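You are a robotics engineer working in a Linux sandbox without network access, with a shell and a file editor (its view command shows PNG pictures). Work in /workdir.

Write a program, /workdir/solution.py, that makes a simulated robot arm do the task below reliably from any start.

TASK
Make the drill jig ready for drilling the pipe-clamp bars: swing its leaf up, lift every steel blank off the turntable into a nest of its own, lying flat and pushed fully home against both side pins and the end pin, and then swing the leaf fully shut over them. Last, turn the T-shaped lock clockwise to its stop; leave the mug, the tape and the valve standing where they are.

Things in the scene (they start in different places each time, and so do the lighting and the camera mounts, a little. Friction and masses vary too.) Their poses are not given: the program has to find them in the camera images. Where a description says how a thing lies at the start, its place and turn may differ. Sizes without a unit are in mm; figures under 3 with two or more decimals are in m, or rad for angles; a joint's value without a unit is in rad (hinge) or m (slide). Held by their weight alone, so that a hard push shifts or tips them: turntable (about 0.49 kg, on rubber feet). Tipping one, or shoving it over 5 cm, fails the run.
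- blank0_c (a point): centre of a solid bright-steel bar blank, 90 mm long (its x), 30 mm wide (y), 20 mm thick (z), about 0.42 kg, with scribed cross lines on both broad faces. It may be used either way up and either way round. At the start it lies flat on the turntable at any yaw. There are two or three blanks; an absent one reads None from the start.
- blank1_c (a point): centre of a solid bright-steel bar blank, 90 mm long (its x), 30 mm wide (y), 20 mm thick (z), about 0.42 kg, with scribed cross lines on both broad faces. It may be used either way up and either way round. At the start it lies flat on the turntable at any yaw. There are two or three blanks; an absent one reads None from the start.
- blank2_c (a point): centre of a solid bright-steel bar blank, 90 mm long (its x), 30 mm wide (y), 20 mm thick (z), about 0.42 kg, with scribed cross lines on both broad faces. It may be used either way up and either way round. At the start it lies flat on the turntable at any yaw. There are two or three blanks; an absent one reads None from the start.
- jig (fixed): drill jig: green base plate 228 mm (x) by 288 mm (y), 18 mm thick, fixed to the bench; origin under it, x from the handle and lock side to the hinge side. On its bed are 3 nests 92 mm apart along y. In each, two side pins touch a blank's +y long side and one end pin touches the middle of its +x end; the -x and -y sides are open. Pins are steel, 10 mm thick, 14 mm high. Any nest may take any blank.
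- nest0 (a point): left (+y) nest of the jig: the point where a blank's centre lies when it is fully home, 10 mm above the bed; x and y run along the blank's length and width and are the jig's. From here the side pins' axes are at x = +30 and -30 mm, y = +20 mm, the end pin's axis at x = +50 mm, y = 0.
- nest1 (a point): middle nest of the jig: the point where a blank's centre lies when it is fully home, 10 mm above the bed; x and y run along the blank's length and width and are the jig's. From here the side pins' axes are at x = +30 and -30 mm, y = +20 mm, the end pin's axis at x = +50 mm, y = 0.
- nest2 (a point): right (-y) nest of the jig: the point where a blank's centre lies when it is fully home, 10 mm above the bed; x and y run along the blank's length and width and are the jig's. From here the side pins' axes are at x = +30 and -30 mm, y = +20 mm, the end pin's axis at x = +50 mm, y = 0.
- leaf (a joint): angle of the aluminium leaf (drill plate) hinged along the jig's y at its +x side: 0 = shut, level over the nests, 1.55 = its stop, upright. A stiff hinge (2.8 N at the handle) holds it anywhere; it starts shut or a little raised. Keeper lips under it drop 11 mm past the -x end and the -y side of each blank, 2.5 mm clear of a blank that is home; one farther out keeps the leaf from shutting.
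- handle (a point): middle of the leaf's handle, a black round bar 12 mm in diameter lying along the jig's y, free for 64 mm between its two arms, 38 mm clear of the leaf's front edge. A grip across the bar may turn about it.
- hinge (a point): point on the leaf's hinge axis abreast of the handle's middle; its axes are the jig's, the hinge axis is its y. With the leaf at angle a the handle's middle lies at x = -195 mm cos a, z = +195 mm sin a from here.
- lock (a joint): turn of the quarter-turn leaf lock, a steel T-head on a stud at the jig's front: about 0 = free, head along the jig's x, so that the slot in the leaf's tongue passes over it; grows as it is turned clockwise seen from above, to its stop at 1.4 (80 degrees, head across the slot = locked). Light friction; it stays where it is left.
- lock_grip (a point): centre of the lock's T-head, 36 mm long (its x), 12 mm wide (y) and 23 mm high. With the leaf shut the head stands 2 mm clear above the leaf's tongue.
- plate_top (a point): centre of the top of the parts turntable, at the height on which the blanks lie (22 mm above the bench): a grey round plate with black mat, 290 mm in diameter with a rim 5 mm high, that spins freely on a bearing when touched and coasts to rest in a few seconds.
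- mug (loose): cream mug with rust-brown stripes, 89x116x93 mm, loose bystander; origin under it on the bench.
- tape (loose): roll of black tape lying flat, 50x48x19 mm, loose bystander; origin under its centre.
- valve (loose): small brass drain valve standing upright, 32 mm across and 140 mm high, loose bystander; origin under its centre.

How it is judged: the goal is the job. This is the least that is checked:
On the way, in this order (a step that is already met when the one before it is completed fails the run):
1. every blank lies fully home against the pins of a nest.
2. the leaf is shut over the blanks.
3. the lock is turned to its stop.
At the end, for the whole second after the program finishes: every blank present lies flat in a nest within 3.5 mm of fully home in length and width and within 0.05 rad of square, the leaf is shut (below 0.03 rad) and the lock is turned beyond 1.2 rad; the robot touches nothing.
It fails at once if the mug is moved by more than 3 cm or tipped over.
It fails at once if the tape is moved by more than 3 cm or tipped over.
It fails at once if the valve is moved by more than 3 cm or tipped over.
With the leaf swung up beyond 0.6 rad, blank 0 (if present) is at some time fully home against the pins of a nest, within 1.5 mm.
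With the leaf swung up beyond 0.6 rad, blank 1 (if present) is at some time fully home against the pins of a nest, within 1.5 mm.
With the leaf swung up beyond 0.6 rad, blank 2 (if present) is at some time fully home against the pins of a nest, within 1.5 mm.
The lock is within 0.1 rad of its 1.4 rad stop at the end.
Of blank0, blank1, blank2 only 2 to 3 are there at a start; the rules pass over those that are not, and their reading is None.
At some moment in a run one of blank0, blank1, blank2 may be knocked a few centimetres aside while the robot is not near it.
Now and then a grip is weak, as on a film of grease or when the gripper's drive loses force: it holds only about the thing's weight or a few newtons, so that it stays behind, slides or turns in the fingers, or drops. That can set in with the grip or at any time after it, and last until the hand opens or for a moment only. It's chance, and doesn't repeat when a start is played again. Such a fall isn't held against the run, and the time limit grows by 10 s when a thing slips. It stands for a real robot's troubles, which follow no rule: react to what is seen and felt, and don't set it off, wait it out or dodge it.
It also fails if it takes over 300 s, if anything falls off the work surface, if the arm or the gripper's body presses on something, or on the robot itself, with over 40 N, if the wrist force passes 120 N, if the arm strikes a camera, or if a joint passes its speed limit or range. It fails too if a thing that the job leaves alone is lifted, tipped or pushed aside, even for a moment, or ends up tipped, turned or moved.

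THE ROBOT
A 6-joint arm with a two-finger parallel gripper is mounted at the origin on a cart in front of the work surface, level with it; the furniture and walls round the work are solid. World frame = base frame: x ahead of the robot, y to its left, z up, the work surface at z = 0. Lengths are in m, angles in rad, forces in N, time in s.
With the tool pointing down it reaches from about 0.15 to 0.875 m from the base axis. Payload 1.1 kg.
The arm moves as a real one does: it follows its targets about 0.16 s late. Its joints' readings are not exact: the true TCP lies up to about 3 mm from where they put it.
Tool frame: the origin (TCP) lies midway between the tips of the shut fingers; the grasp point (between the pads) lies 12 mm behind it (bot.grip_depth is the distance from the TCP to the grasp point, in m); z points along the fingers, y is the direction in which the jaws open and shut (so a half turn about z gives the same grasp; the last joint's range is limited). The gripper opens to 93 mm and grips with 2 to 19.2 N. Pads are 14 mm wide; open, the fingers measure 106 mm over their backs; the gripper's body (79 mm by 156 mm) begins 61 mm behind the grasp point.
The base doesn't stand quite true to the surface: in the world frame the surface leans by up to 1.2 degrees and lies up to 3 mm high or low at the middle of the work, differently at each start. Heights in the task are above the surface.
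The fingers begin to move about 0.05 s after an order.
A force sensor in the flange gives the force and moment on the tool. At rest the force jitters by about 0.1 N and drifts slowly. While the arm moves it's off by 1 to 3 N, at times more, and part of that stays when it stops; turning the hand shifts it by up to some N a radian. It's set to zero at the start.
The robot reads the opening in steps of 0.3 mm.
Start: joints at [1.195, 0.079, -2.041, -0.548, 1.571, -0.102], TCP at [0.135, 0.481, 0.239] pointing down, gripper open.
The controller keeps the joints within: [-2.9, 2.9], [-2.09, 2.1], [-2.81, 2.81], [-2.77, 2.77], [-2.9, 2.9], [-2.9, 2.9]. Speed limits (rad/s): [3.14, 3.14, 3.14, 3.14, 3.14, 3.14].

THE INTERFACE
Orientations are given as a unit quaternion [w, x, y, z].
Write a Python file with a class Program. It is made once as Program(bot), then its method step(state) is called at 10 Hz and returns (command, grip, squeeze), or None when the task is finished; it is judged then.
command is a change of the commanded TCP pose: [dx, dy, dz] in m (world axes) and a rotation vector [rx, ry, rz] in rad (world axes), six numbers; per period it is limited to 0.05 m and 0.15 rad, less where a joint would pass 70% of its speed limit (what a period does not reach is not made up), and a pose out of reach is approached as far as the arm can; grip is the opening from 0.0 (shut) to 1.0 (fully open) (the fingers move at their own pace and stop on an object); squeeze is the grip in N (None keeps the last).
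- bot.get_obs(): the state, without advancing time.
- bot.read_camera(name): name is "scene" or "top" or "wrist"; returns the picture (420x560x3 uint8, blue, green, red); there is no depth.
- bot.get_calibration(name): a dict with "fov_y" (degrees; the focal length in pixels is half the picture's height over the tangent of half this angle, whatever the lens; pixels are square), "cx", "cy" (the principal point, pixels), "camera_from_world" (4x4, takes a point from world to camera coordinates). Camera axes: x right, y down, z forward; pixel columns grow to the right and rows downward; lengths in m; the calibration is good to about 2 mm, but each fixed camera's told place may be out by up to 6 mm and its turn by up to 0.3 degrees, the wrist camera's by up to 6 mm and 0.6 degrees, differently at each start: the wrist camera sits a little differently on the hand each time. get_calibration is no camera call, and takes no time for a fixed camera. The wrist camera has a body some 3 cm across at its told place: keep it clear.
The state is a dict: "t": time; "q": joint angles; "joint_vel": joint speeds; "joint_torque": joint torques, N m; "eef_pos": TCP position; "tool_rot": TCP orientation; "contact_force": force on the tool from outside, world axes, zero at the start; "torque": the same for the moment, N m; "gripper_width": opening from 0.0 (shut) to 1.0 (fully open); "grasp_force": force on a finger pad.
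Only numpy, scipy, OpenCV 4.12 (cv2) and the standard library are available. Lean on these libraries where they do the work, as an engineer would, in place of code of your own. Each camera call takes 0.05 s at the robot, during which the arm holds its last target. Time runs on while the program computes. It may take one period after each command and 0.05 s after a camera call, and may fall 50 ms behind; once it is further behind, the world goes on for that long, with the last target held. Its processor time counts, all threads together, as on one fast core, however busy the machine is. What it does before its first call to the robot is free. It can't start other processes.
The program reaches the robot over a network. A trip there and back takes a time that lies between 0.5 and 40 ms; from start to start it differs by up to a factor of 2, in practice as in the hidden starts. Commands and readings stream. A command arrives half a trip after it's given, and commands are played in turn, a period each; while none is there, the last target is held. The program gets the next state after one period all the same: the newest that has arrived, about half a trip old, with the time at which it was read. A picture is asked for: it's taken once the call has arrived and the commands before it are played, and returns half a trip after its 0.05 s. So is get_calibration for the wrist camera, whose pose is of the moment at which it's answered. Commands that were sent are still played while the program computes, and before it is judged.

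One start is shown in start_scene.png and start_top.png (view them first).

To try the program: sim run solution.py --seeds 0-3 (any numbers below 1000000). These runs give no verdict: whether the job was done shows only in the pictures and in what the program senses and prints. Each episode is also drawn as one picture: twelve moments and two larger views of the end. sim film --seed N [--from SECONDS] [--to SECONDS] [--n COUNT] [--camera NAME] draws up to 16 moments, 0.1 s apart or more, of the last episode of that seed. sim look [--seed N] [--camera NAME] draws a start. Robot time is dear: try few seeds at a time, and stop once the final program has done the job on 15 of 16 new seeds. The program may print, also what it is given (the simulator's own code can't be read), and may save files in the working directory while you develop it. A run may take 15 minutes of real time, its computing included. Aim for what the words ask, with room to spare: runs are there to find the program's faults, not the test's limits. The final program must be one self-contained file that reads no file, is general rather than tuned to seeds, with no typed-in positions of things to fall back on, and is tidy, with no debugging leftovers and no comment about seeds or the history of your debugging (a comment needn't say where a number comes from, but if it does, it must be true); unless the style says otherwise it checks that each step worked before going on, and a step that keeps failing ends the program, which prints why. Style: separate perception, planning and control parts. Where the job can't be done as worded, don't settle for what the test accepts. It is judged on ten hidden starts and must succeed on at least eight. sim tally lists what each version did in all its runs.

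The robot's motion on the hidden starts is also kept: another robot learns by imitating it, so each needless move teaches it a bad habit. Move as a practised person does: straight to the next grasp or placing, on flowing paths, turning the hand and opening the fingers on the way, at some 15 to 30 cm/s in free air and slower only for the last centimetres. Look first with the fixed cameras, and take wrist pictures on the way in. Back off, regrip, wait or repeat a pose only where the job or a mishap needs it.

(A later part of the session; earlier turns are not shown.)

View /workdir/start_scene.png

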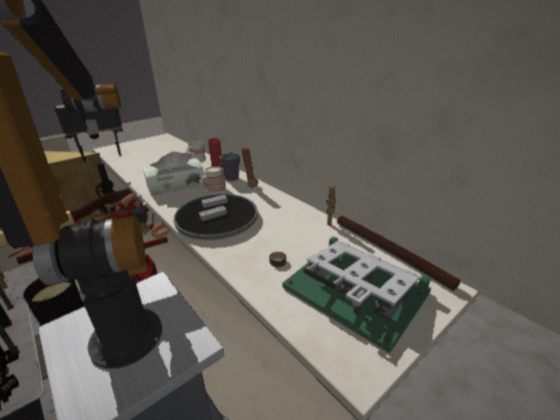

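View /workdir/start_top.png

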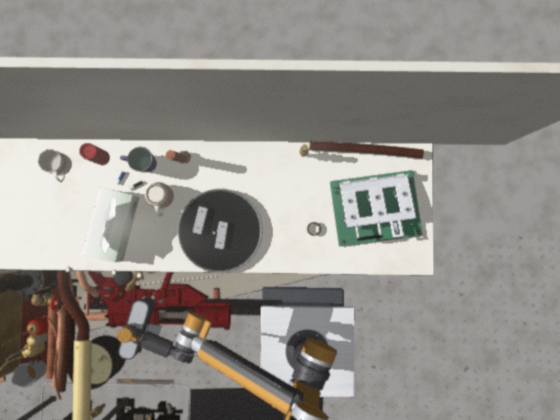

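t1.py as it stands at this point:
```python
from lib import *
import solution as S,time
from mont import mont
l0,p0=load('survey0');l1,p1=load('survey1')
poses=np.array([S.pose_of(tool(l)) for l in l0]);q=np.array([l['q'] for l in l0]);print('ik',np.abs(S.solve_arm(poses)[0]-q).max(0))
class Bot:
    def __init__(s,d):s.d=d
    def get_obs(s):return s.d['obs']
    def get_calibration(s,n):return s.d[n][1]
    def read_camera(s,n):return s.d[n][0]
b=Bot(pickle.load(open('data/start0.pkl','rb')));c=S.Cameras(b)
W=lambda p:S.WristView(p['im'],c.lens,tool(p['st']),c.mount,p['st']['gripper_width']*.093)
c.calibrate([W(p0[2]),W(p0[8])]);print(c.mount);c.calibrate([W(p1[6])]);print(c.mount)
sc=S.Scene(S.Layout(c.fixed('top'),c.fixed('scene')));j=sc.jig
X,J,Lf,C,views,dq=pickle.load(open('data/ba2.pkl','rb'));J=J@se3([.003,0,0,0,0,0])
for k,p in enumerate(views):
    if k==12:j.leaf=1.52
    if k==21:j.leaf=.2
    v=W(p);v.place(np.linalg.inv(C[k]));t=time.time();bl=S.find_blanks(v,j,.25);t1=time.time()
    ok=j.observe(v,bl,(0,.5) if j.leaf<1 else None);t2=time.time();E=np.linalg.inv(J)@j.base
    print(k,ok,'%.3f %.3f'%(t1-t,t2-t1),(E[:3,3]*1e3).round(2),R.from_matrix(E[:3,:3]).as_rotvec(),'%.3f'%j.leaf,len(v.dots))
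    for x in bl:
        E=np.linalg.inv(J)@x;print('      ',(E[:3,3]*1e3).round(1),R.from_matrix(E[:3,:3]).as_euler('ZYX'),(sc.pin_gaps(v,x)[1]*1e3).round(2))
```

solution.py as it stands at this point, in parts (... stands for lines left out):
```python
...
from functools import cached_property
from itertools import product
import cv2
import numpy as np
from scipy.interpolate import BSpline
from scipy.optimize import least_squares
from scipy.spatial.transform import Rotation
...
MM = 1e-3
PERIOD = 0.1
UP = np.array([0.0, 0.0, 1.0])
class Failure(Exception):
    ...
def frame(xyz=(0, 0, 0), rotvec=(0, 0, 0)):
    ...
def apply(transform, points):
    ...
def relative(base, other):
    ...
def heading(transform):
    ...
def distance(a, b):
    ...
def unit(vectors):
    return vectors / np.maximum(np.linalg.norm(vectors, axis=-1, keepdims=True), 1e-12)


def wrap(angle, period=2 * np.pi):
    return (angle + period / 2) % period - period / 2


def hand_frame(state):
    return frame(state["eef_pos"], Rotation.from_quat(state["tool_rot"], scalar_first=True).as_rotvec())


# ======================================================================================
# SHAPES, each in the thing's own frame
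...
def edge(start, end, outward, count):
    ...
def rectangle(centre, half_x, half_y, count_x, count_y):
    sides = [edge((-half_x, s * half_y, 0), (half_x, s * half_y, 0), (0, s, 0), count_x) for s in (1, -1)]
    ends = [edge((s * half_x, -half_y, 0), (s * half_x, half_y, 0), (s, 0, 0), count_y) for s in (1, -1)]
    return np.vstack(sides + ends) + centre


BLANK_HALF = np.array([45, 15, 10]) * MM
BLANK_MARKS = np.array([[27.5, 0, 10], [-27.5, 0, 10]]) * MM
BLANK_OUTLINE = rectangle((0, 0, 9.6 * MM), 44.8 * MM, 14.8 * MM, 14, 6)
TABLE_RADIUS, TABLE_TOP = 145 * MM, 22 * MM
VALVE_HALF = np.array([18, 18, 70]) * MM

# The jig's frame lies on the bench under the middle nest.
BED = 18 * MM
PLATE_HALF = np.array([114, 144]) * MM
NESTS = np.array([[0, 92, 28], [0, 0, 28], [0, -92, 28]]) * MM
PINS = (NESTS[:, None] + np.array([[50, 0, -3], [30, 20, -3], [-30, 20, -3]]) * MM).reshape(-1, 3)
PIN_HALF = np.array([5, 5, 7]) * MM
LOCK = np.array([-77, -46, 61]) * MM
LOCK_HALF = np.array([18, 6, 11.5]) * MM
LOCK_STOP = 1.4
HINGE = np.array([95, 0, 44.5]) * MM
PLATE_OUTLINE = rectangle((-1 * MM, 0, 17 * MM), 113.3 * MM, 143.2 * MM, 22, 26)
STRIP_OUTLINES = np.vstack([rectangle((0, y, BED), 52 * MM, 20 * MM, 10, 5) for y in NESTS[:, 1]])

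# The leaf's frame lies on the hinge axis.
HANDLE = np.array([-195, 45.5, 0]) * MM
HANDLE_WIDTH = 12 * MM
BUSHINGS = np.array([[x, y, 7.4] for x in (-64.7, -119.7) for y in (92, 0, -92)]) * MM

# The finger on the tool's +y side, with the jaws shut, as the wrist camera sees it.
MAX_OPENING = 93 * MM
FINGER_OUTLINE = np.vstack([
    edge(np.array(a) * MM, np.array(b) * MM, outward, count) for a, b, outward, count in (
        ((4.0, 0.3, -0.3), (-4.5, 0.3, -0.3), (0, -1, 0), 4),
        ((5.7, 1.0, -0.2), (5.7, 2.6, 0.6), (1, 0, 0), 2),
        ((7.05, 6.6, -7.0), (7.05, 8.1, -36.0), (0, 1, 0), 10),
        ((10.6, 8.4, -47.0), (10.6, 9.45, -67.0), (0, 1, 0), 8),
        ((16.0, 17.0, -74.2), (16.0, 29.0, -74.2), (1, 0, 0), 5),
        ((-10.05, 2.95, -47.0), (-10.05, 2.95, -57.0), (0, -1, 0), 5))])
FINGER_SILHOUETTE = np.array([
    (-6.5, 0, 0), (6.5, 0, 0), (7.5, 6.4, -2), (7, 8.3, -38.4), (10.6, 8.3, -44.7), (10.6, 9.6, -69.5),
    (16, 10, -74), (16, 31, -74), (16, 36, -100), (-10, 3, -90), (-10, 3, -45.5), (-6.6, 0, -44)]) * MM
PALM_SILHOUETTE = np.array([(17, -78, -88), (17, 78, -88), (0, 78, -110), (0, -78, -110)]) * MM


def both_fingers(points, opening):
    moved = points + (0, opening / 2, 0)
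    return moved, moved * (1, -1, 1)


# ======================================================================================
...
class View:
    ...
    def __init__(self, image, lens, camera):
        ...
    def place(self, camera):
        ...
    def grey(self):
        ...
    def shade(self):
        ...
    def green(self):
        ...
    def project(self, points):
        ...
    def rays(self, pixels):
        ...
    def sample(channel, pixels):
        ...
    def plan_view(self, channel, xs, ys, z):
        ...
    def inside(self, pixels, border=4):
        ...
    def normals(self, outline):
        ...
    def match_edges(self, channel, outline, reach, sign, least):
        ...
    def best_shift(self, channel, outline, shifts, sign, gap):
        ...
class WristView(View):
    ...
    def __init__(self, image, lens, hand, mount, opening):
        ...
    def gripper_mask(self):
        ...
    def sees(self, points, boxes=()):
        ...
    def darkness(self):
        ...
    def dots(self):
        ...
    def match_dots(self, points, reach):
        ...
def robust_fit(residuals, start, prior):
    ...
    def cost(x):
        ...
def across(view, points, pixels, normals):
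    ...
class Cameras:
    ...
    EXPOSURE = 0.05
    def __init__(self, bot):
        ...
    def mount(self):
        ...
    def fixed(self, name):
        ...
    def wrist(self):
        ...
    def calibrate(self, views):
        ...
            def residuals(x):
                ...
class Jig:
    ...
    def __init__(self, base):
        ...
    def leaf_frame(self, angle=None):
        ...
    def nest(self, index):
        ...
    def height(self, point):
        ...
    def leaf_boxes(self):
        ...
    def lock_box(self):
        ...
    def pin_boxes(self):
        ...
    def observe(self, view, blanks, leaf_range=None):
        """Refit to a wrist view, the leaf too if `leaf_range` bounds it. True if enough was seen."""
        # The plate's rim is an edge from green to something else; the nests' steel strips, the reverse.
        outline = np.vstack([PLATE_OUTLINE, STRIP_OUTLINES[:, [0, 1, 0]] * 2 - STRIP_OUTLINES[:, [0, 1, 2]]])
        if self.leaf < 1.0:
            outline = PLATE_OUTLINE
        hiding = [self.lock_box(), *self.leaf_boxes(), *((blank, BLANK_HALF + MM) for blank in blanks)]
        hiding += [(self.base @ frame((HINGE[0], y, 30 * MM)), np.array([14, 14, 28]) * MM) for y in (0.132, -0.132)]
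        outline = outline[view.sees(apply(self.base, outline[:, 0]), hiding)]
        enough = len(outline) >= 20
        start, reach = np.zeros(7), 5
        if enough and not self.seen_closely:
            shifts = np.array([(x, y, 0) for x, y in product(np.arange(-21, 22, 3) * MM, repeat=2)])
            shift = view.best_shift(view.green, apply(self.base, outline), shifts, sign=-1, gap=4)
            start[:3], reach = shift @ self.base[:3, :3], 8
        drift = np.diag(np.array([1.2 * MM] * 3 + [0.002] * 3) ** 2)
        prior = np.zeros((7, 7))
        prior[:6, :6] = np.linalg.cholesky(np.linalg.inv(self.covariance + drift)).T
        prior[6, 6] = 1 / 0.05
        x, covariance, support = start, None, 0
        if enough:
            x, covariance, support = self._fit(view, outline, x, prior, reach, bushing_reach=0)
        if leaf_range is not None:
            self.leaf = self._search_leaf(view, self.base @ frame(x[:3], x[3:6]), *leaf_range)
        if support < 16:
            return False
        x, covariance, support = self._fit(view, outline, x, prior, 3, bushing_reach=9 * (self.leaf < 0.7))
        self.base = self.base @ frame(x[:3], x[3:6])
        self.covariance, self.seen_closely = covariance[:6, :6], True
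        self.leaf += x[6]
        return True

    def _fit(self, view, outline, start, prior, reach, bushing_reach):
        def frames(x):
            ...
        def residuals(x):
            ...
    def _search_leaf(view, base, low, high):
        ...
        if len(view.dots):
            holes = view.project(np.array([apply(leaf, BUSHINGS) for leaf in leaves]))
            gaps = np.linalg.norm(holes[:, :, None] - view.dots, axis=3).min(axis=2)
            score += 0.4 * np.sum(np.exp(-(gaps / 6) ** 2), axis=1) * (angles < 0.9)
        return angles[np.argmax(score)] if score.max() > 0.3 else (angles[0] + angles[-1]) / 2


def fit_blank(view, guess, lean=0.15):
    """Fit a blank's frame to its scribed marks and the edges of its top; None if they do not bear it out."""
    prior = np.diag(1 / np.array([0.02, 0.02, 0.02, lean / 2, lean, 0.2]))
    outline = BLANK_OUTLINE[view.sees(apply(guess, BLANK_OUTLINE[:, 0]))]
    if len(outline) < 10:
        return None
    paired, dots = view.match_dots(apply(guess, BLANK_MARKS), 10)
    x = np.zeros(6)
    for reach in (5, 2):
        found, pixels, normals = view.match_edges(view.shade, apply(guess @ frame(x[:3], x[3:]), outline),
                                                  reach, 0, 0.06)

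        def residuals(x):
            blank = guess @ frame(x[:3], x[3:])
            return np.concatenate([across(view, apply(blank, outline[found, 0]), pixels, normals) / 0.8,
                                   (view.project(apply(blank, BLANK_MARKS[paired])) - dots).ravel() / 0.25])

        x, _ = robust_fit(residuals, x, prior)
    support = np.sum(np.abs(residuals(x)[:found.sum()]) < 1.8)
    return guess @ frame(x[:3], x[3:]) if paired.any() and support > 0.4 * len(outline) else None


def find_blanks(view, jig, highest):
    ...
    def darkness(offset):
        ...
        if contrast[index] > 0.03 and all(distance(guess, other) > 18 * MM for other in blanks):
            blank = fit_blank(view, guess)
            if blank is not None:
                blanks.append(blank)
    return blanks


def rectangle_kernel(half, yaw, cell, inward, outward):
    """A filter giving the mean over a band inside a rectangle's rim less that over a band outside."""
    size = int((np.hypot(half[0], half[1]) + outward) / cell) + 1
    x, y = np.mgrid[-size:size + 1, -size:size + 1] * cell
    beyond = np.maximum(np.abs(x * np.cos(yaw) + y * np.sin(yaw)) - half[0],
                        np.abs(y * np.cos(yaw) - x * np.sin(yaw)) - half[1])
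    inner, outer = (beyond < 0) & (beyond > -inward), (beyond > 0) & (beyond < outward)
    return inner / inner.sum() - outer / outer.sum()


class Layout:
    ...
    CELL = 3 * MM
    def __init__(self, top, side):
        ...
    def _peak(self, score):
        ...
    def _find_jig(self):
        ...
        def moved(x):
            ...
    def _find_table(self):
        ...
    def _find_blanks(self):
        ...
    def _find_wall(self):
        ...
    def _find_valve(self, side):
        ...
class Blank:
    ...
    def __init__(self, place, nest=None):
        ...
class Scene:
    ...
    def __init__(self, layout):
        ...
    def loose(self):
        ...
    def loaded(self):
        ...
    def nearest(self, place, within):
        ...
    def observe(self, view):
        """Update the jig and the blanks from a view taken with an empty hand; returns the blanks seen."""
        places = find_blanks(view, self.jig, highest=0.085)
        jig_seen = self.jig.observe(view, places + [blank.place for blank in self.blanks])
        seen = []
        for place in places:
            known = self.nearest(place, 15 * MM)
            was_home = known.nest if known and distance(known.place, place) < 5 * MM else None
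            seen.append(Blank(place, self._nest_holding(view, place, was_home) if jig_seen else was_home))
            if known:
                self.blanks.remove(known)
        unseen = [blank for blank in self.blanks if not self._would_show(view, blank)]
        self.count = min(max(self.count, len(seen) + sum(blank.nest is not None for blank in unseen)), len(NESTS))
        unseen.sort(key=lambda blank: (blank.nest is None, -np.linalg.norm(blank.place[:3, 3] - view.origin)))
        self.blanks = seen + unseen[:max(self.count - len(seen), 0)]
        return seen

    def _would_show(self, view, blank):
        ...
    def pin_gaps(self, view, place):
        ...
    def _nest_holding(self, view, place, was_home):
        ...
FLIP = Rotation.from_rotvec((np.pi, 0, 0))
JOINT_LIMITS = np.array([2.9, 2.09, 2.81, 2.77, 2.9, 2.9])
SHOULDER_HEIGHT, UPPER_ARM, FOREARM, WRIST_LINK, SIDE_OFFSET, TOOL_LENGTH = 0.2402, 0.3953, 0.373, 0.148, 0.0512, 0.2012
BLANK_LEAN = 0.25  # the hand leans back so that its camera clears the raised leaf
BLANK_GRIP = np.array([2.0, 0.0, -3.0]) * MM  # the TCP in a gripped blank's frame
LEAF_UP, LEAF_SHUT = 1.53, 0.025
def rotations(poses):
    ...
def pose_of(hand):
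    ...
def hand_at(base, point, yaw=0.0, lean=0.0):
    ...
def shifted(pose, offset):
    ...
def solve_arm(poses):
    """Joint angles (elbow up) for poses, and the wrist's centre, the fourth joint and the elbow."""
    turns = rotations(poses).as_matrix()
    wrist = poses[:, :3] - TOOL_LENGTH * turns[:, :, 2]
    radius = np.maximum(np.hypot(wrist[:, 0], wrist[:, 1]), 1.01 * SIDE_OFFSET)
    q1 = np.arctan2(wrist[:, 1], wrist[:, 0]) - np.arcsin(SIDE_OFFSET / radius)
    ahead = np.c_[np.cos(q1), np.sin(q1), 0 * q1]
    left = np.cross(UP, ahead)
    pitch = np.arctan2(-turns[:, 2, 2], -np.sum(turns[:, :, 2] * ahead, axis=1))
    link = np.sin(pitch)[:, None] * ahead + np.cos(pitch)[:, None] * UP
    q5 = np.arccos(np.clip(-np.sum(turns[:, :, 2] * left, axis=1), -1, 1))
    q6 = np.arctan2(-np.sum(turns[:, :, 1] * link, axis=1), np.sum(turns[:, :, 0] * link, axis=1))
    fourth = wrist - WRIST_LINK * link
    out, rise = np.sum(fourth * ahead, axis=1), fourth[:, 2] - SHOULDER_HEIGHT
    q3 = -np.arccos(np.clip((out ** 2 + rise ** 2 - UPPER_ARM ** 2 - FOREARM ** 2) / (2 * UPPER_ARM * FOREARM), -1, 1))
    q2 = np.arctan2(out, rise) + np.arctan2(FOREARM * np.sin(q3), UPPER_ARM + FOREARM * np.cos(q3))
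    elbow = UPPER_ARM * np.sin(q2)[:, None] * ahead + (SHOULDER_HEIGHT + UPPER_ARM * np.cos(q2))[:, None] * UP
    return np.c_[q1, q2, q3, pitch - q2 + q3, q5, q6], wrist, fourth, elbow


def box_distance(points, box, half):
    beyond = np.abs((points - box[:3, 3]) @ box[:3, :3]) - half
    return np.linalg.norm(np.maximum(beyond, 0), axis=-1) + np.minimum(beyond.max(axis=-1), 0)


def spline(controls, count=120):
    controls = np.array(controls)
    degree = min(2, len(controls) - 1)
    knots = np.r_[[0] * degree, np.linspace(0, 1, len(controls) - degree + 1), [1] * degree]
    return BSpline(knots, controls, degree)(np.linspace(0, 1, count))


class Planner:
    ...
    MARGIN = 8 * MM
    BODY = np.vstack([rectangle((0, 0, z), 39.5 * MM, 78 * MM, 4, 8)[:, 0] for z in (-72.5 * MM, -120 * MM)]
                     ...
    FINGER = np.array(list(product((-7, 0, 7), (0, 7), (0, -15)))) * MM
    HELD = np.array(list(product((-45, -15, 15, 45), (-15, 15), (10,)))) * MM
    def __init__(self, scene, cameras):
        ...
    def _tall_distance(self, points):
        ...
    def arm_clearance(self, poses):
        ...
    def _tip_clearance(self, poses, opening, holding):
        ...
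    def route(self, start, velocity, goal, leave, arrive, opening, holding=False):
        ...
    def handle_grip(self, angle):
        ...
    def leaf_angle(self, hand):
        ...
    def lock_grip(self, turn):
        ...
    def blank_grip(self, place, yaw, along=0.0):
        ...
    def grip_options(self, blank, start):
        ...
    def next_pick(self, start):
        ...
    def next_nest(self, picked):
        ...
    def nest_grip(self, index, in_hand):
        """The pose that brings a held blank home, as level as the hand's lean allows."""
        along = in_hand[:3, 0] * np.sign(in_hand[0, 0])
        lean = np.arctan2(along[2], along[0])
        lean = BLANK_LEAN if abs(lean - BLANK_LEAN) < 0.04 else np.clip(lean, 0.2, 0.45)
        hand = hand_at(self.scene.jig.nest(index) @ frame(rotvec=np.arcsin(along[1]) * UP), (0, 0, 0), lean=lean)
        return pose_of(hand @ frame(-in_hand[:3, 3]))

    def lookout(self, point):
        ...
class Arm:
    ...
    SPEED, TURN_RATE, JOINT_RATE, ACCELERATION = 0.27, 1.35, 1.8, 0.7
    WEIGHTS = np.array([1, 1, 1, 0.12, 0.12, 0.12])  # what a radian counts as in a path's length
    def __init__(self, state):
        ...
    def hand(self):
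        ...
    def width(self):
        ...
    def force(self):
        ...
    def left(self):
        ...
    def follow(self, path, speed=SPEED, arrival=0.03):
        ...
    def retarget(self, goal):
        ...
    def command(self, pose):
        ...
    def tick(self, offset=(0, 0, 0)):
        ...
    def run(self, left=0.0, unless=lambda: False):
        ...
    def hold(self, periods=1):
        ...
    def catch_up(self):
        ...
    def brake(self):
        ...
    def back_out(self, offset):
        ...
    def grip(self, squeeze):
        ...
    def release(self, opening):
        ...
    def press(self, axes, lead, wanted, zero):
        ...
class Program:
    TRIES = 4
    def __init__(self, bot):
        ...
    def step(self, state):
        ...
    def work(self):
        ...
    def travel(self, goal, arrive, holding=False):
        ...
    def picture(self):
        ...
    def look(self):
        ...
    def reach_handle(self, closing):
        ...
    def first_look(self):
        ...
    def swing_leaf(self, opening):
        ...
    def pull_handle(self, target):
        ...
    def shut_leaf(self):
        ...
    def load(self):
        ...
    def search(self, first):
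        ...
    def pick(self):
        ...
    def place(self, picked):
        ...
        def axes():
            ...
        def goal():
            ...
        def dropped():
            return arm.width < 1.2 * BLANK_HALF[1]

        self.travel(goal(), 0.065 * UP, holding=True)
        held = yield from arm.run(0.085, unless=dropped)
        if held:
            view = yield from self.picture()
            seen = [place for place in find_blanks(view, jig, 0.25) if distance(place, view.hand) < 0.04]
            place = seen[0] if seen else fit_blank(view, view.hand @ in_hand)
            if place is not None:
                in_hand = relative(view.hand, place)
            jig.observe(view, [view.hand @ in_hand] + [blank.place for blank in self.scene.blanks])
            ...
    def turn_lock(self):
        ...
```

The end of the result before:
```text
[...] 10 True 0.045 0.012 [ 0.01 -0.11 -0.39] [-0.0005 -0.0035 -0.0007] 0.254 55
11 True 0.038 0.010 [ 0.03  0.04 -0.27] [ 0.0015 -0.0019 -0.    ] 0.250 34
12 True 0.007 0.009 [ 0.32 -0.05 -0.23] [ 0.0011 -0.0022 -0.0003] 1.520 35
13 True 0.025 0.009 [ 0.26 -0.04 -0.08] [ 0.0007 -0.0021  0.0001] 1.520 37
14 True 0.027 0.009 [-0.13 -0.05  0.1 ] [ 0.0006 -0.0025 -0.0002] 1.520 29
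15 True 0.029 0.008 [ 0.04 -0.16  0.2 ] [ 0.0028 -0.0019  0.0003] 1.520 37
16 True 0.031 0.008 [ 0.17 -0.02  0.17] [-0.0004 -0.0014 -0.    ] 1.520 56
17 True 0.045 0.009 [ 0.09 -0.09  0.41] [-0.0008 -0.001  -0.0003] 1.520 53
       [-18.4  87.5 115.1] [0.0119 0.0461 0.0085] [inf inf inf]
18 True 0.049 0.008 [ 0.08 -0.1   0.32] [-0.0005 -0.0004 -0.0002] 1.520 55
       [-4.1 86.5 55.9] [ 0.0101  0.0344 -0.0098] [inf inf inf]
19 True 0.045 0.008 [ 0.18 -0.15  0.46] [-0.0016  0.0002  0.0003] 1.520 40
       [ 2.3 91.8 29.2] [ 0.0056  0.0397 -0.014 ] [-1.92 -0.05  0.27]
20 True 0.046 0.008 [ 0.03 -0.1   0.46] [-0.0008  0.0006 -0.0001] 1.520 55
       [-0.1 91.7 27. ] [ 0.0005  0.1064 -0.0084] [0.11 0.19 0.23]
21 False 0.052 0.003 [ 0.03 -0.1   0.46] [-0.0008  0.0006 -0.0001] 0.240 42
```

```bash
cd /workdir; cat > t2.py <<'E'
exec(open('t1.py').read().split("for k,p in enumerate")[0])
j.base=J;ims=[]
for k in(0,1,2,19,20):
    v=W(views[k]);v.place(np.linalg.inv(C[k]))
    for x in S.find_blanks(v,j,.25):
        c0=v.project(x[:3,3]);r=105 if k==19 else 70;z=280/r;o=np.clip(c0-r,0,[560-2*r,420-2*r]).astype(int)
        im=cv2.resize(v.image[o[1]:o[1]+2*r,o[0]:o[0]+2*r],None,fx=z,fy=z,interpolation=cv2.INTER_CUBIC)
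        for P,col in((v.project(S.apply(x,S.BLANK_OUTLINE[:,0])),(0,0,255)),(v.dots,(0,255,0))):
            for u in P:cv2.circle(im,tuple(np.round(((u-o+.5)*z-.5)*16).astype(int)),24,col,-1,cv2.LINE_AA,4)
        ims.append(im)
mont(ims,4,'m1.png')
E
python3 t2.py >/dev/null
```

View /workdir/m1.png

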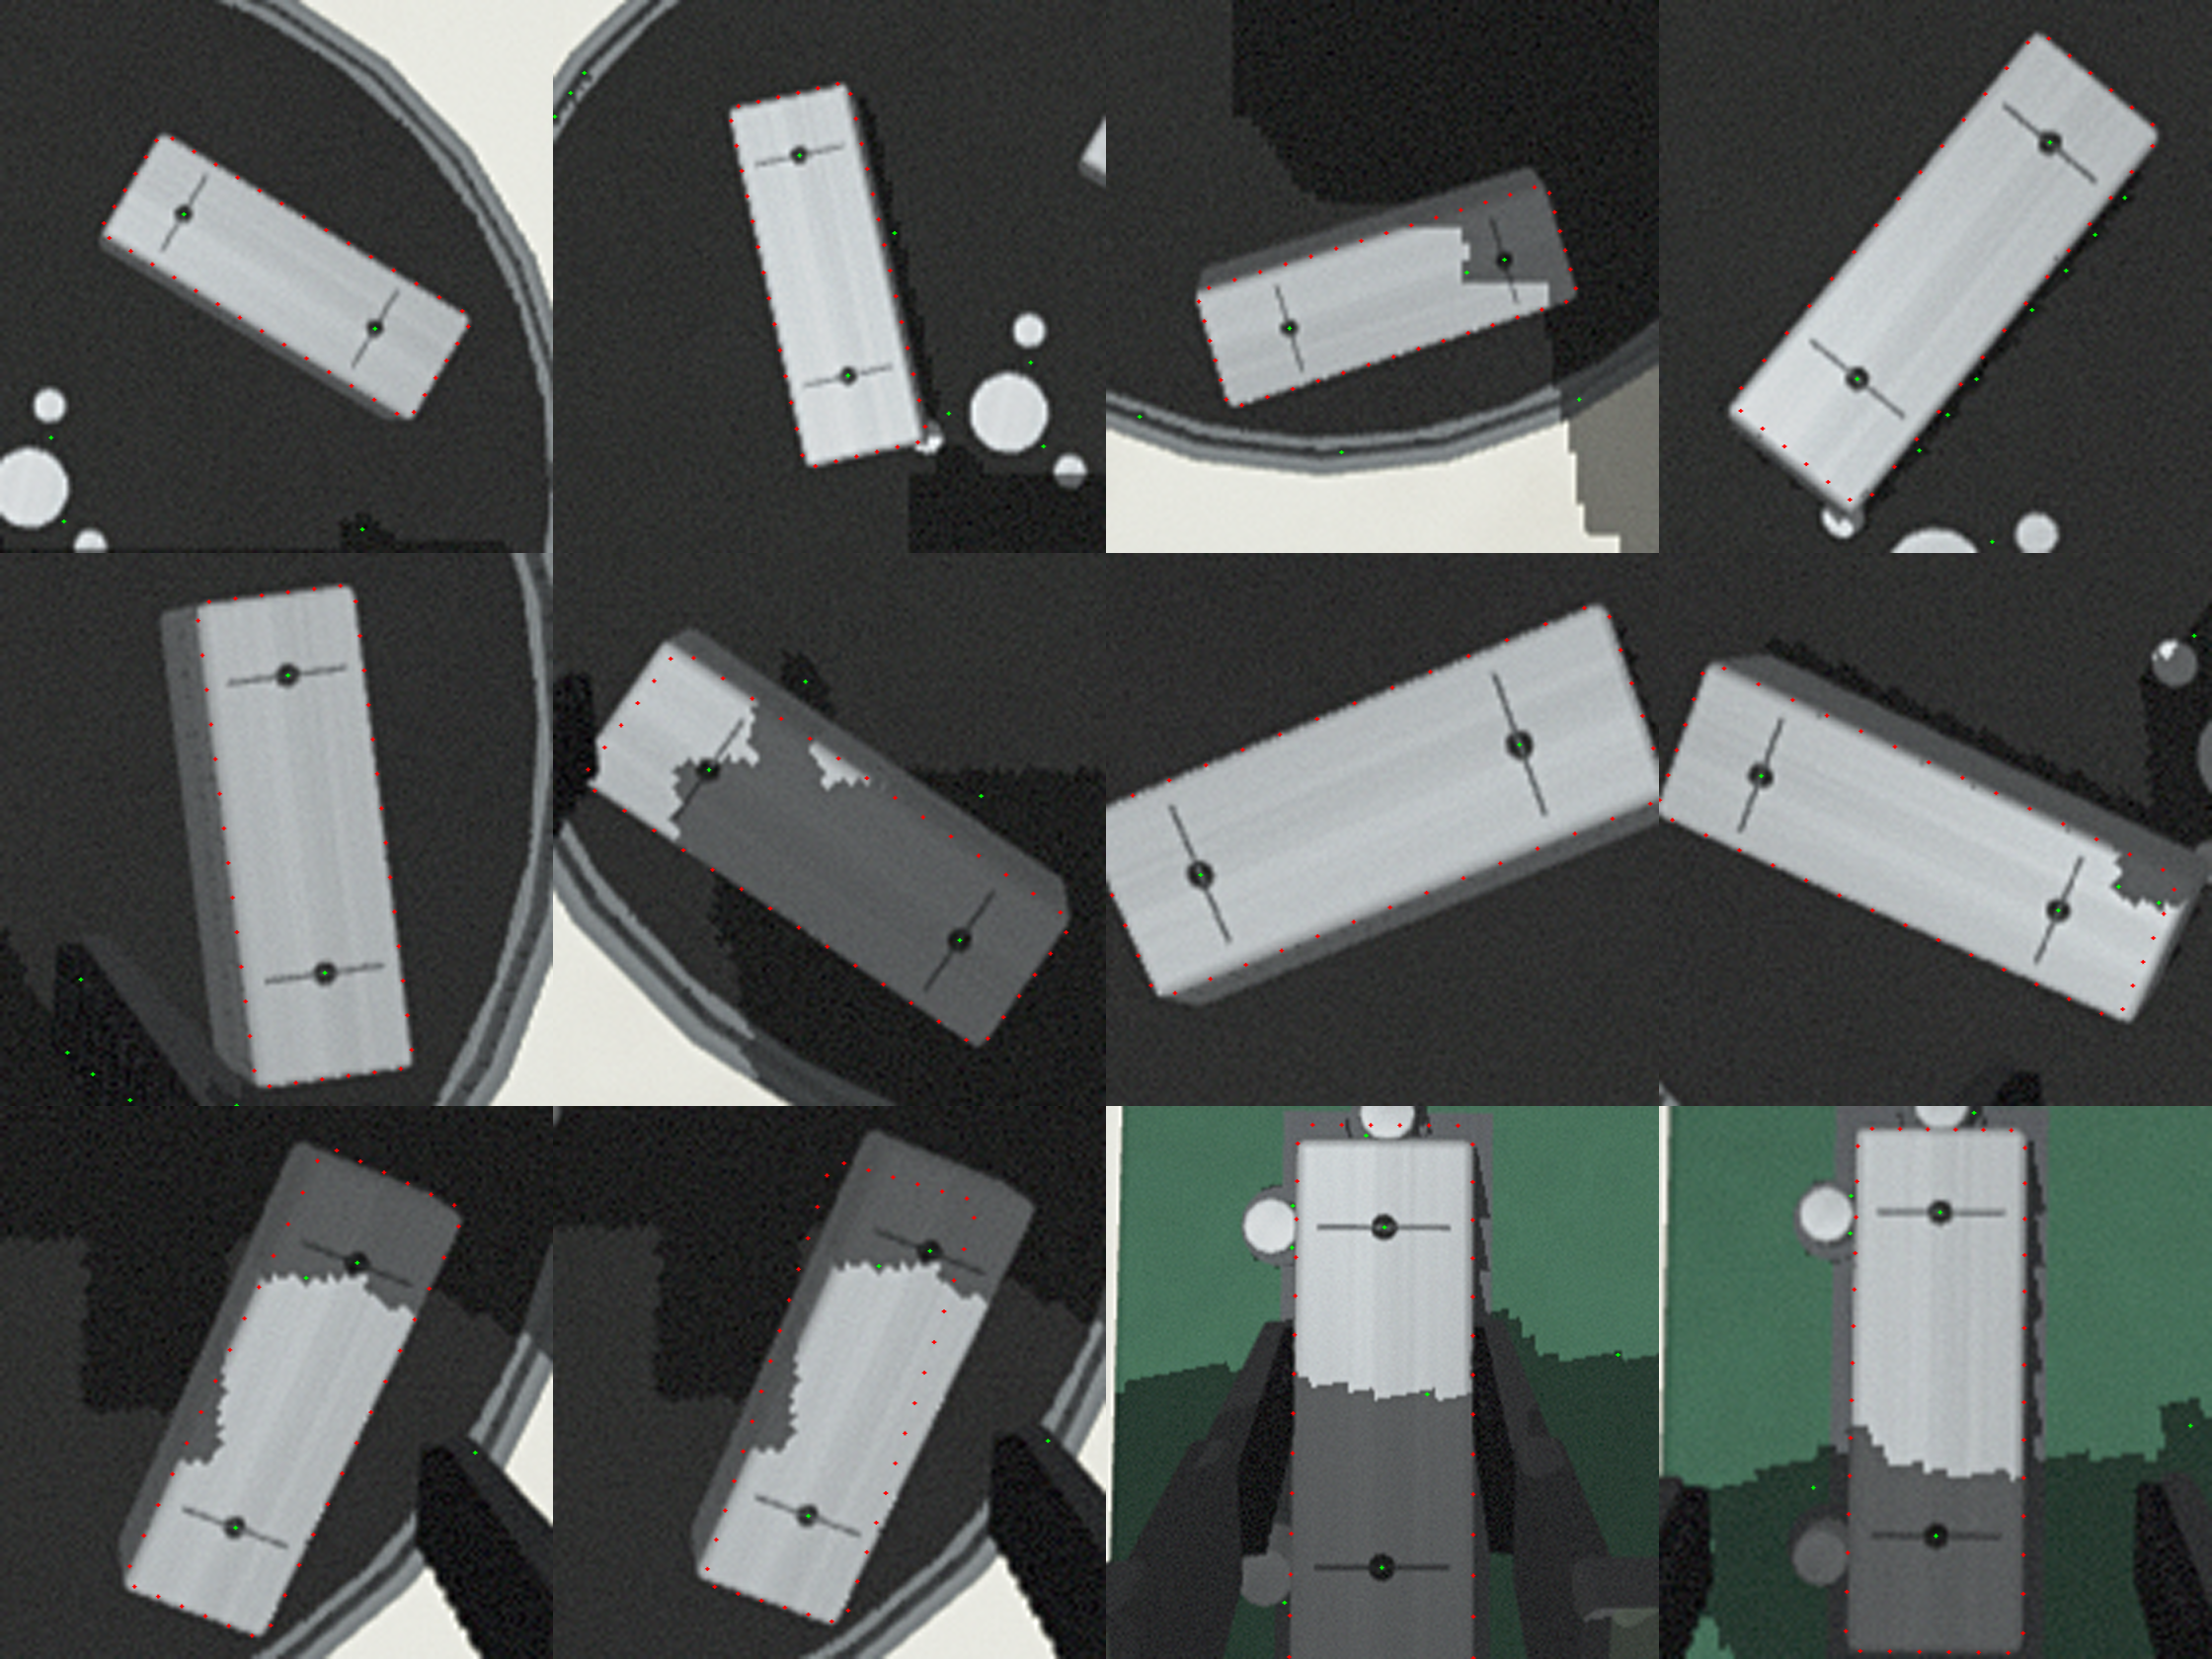

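```bash
cd /workdir; python3 - <<'E'
s=open('solution.py').read()
def rep(a,b,n=1):
    global s
    assert s.count(a)>=1,a
    s=s.replace(a,b)
def between(a,b,new):
    global s
    i=s.index(a);j=s.index(b,i);s=s[:i]+new+s[j:]
rep("-turns[:, 2, 2], -np.sum(","-turns[:, 2, 2], np.sum(")
rep("[[27.5, 0, 10], [-27.5, 0, 10]]) * MM","[[30, 0, 10], [-25, 0, 10]]) * MM  # the dots on the scribed lines")
rep('''def both_fingers(''','''def silhouette(outline, eye, thickness):
    """A slab's outline as seen from `eye`: where a side faces the eye, that side's lower edge."""
    facing = np.sum((outline[..., 2, :] - outline[..., 0, :]) * (eye - outline[..., 0, :]), axis=-1) > 0
    return outline - facing[..., None, None] * thickness * UP


def both_fingers(''')
between("def fit_blank(","def rectangle_kernel",'''def blank_on_marks(view, rays, normal, pitch):
    """The frame of a blank, pitched against the level, whose two dots lie on two sight rays."""
    first, second = rays / -(rays @ normal)[:, None]
    spacing = BLANK_MARKS[0, 0] - BLANK_MARKS[1, 0]
    rise, apart = spacing * np.sin(pitch), first - second
    depth = np.roots([apart @ apart, -2 * rise * (apart @ first), rise ** 2 * (first @ first) - spacing ** 2]).real.max()
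    mark = view.origin + depth * second
    length = unit(view.origin + (depth - rise) * first - mark)
    width = unit(np.cross(normal, length))
    result = np.eye(4)
    result[:3, :3] = np.c_[length, width, np.cross(length, width)]
    result[:3, 3] = mark - result[:3, :3] @ BLANK_MARKS[1]
    return result


def edge_strength(view, place):
    """The step in brightness at each sample of a blank's top edges and of its silhouette."""
    eye = apply(np.linalg.inv(place), view.origin)
    pixels, normals = view.normals(apply(place, np.vstack([BLANK_OUTLINE, silhouette(BLANK_OUTLINE, eye, 19 * MM)])))
    return np.abs(view.sample(view.grey, pixels + normals) - view.sample(view.grey, pixels - normals))


def fit_blank(view, rays, jig, levels):
    """The blank whose dots lie on two rays and whose edges fit best; None if too few edges are there.

    The dots are not centred, so both ways round are tried. A blank that would not be lying flat at
    one of the given heights of its centre leans on something, and its pitch is searched for.
    """
    normal = jig.base[:3, 2]
    flat = blank_on_marks(view, rays, normal, 0.0)
    lying = np.abs(jig.height(flat[:3, 3]) - np.array(levels)).min() < 4 * MM
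    pitches = [0.0] if lying else np.linspace(-0.36, 0.36, 13)
    places = [blank_on_marks(view, pair, normal, pitch) for pitch in pitches for pair in (rays, rays[::-1])]
    seen = np.tile(view.sees(apply(flat, BLANK_OUTLINE[:, 0])), 2)
    steps = np.array([edge_strength(view, place)[seen] for place in places])
    if seen.sum() < 20:
        return None
    best = np.argmax(np.sqrt(steps).mean(axis=1) * np.repeat(1 - 0.2 * np.abs(pitches), 2))
    return places[best] if np.mean(steps[best] > 8) > 0.3 else None


def find_blanks(view, jig, levels):
    """Blanks with a broad face up: two dots the right way apart, each with a scribed line through it."""
    normal, eye_height = jig.base[:3, 2], jig.height(view.origin)
    rays = view.rays(view.dots)
    rays = rays[rays @ normal < -0.3]
    rays /= -(rays @ normal)[:, None]
    pairs = rays[np.transpose(np.triu_indices(len(rays), 1))]
    spacing = BLANK_MARKS[0, 0] - BLANK_MARKS[1, 0]
    depth = spacing / np.maximum(np.linalg.norm(pairs[:, 0] - pairs[:, 1], axis=1), 1e-6)
    plausible = (eye_height - depth > min(levels) - 0.015) & (eye_height - depth < max(levels) + 0.05)
    if not plausible.any():
        return []
    pairs = pairs[plausible]
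    marks = view.origin + pairs * depth[plausible, None, None]
    length = unit(marks[:, 0] - marks[:, 1])[:, None, None, None]
    spans = np.outer((1, -1), np.arange(4.5, 10.6, 1.2)) * MM
    lines = marks[:, :, None, None] + spans[..., None] * np.cross(normal, length)

    def darkness(offset):
        return np.median(view.sample(view.darkness, view.project(lines + offset * length)), axis=-1)

    on_line = np.max([darkness(k * MM) for k in (-0.6, 0, 0.6)], axis=0)
    arms = np.sort((on_line - np.maximum(darkness(2.5 * MM), darkness(-2.5 * MM))).reshape(-1, 4))
    blanks = []
    for index in np.argsort(-arms.mean(axis=1))[:8]:
        centre = marks[index].mean(axis=0) - BLANK_HALF[2] * normal
        fresh = all(box_distance(centre, other, BLANK_HALF) > 5 * MM for other in blanks)
        if fresh and arms[index, 1] > 0.04 and arms[index].mean() > 0.07:
            blank = fit_blank(view, pairs[index], jig, levels)
            if blank is not None:
                blanks.append(blank)
    return blanks


''')
i=s.index("def box_distance");j=s.index("def spline");bd=s[i:j];s=s[:i]+s[j:]
rep("def hand_frame(state)",bd+"def hand_frame(state)")
rep("find_blanks(view, self.jig, highest=0.085)","find_blanks(view, self.jig, np.array([0, BED, TABLE_TOP]) + BLANK_HALF[2])")
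between("            seen = [place for place in find_blanks(view, jig, 0.25)","            jig.observe(view, [view.hand","""            expected = view.hand @ in_hand
            for place in find_blanks(view, jig, [jig.height(expected[:3, 3])]):
                if distance(place, expected) < 0.03:
                    in_hand = relative(view.hand, place)
""")
rep("hand_at(self.scene.jig.nest(index) @ frame(rotvec=np.arcsin(along[1]) * UP), (0, 0, 0), lean=lean)","hand_at(self.scene.jig.base, NESTS[index], lean=lean)")
between("        # The plate's rim is an edge","        hiding = [","""        outline = silhouette(PLATE_OUTLINE, apply(np.linalg.inv(self.base), view.origin), 16 * MM)
        if self.leaf > 1.0:
            outline = np.vstack([outline, STRIP_OUTLINES])
""")
between("STRIP_OUTLINES = ","\n# The leaf's frame","""# Negative sizes turn the samples inside out: as at the plate's rim, "outward" leads from green to steel.
STRIP_OUTLINES = np.vstack([rectangle((0, y, BED), -52 * MM, -20 * MM, 10, 5) for y in NESTS[:, 1]])
""")
between("        enough = len(outline) >= 20","        start, reach","""        if len(outline) < 8:
            outline = None
""")
between("        start, reach = np.zeros(7), 5","        self.base = self.base @ frame(x[:3], x[3:6])","""        x, reach = np.zeros(7), 5
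        if outline is not None and not self.seen_closely:
            shifts = np.array([(dx, dy, 0) for dx, dy in product(np.arange(-21, 22, 3) * MM, repeat=2)])
            shift = view.best_shift(view.green, apply(self.base, outline), shifts, sign=-1, gap=4)
            x[:3], reach = shift @ self.base[:3, :3], 8
        drift = np.diag(np.array([1.2 * MM] * 3 + [0.002] * 3) ** 2)
        prior = np.zeros((7, 7))
        prior[:6, :6] = np.linalg.cholesky(np.linalg.inv(self.covariance + drift)).T
        prior[6, 6] = 1 / 0.05
        if outline is not None:
            x, _, _ = self._fit(view, outline, x, prior, reach, bushing_reach=0)
        if leaf_range is not None:
            self.leaf = self._search_leaf(view, self.base @ frame(x[:3], x[3:6]), *leaf_range)
        if outline is None:
            return False
        x, covariance, support = self._fit(view, outline, x, prior, 3, bushing_reach=9 * (self.leaf < 0.7))
        if support < max(16, 0.4 * len(outline)):
            return False
""")
open('solution.py','w').write(s)
E
sed -i 's/S.find_blanks(v,j,.25)/S.find_blanks(v,j,[.01,.028,.032] if k not in(17,18) else [.116 if k==17 else .056])/' t1.py t2.py; python3 t1.py
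```

```text
ik [0.0004 0.0003 0.0002 0.0006 0.0003 0.0004]
[[-0.0044 -0.9687 -0.2483  0.0683]
 [ 1.     -0.006   0.0054  0.0042]
 [-0.0067 -0.2483  0.9687 -0.1404]
 [ 0.      0.      0.      1.    ]]
[[-0.0031 -0.9686 -0.2486  0.0684]
 [ 1.     -0.0051  0.0073  0.0038]
 [-0.0083 -0.2486  0.9686 -0.1404]
 [ 0.      0.      0.      1.    ]]
0 True 0.012 0.013 [ 0.9  -0.6   2.44] [-0.01   -0.0019  0.0023] 0.250 62
       [ 23.1 331.3  32. ] [ 1.2299  0.0089 -0.0059] [ -23.79 -267.02 -210.52]
       [-130.   352.5   33.7] [-1.072  -0.0104 -0.0027] [inf inf inf]
       [-16.  434.2  32.1] [ 0.4121  0.0018 -0.0106] [inf inf inf]
1 False 0.009 0.003 [ 0.9  -0.6   2.44] [-0.01   -0.0019  0.0023] 0.250 45
       [-16.2 434.1  33.5] [ 0.4119  0.0022 -0.0099] [inf inf inf]
       [ 23.4 331.4  32.2] [ 1.2229  0.0087 -0.0052] [inf inf inf]
       [-130.3  352.4   32.4] [-1.0775 -0.0097 -0.003 ] [inf inf inf]
2 False 0.007 0.003 [ 0.9  -0.6   2.44] [-0.01   -0.0019  0.0023] 0.250 29
       [-16.  434.3  32.4] [ 0.4111  0.0022 -0.0099] [inf inf inf]
       [ 23.1 331.5  32.8] [ 1.2277  0.0088 -0.0052] [inf inf inf]
       [-129.7  352.2   34.5] [-1.0719 -0.0097 -0.0031] [inf inf inf]
3 True 0.005 0.012 [-0.18 -0.01 -1.22] [ 0.0005 -0.0021  0.0004] 0.259 46
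4 True 0.007 0.011 [-0.02 -0.02 -0.84] [ 0.0009 -0.0032 -0.    ] 0.256 51
5 True 0.007 0.012 [ 0.21 -0.11 -0.19] [ 0.     -0.0036 -0.0001] 0.249 48
6 True 0.007 0.012 [ 0.64 -0.02 -0.18] [ 0.0003 -0.0037 -0.0003] 0.246 45
7 True 0.007 0.011 [0.12 0.18 0.22] [ 0.0012 -0.0039 -0.0003] 0.249 55
8 True 0.007 0.012 [-0.12 -0.06 -0.83] [ 0.0009 -0.0029 -0.    ] 0.258 55
9 True 0.006 0.011 [-0.01 -0.36 -0.15] [-0.0006 -0.0039  0.0003] 0.253 41
10 True 0.008 0.012 [ 0.04 -0.11 -0.36] [-0.0005 -0.0039 -0.0006] 0.254 55
11 True 0.006 0.011 [ 0.05  0.04 -0.27] [ 0.0015 -0.0022 -0.    ] 0.250 34
12 True 0.006 0.008 [ 0.32 -0.05 -0.23] [ 0.0011 -0.0024 -0.0003] 1.520 35
13 True 0.006 0.008 [ 0.25 -0.04 -0.08] [ 0.0007 -0.0022  0.0001] 1.520 37
14 True 0.005 0.008 [ 0.23 -0.06 -0.05] [ 0.0006 -0.0013 -0.0002] 1.520 29
15 True 0.006 0.009 [ 0.05 -0.16  0.18] [ 0.0027 -0.0012  0.0003] 1.520 37
16 True 0.007 0.010 [ 0.17 -0.02  0.16] [-0.0004 -0.001  -0.    ] 1.520 56
17 True 0.009 0.009 [ 0.08 -0.09  0.41] [-0.0008 -0.0007 -0.0003] 1.520 53
       [-20.5  87.3 116.2] [ 0.0108 -0.001  -0.0004] [inf inf inf]
18 True 0.015 0.008 [ 0.08 -0.1   0.32] [-0.0005 -0.0002 -0.0002] 1.520 55
       [-6.3 86.5 56.7] [ 0.0095 -0.0007 -0.0008] [inf inf inf]
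19 True 0.019 0.008 [ 0.18 -0.15  0.46] [-0.0015  0.0004  0.0003] 1.520 40
       [ 0.1 91.9 30.2] [ 0.0045 -0.0002 -0.0005] [ 0.44 -0.15  0.11]
20 True 0.015 0.008 [ 0.03 -0.1   0.46] [-0.0008  0.0007 -0.0001] 1.520 55
       [ 0.1 91.8 28.6] [ 0.0007  0.0004 -0.0015] [0.   0.11 0.16]
21 True 0.007 0.013 [-0.27 -0.02 -0.29] [-0.0004  0.0015 -0.0008] 0.254 42
```

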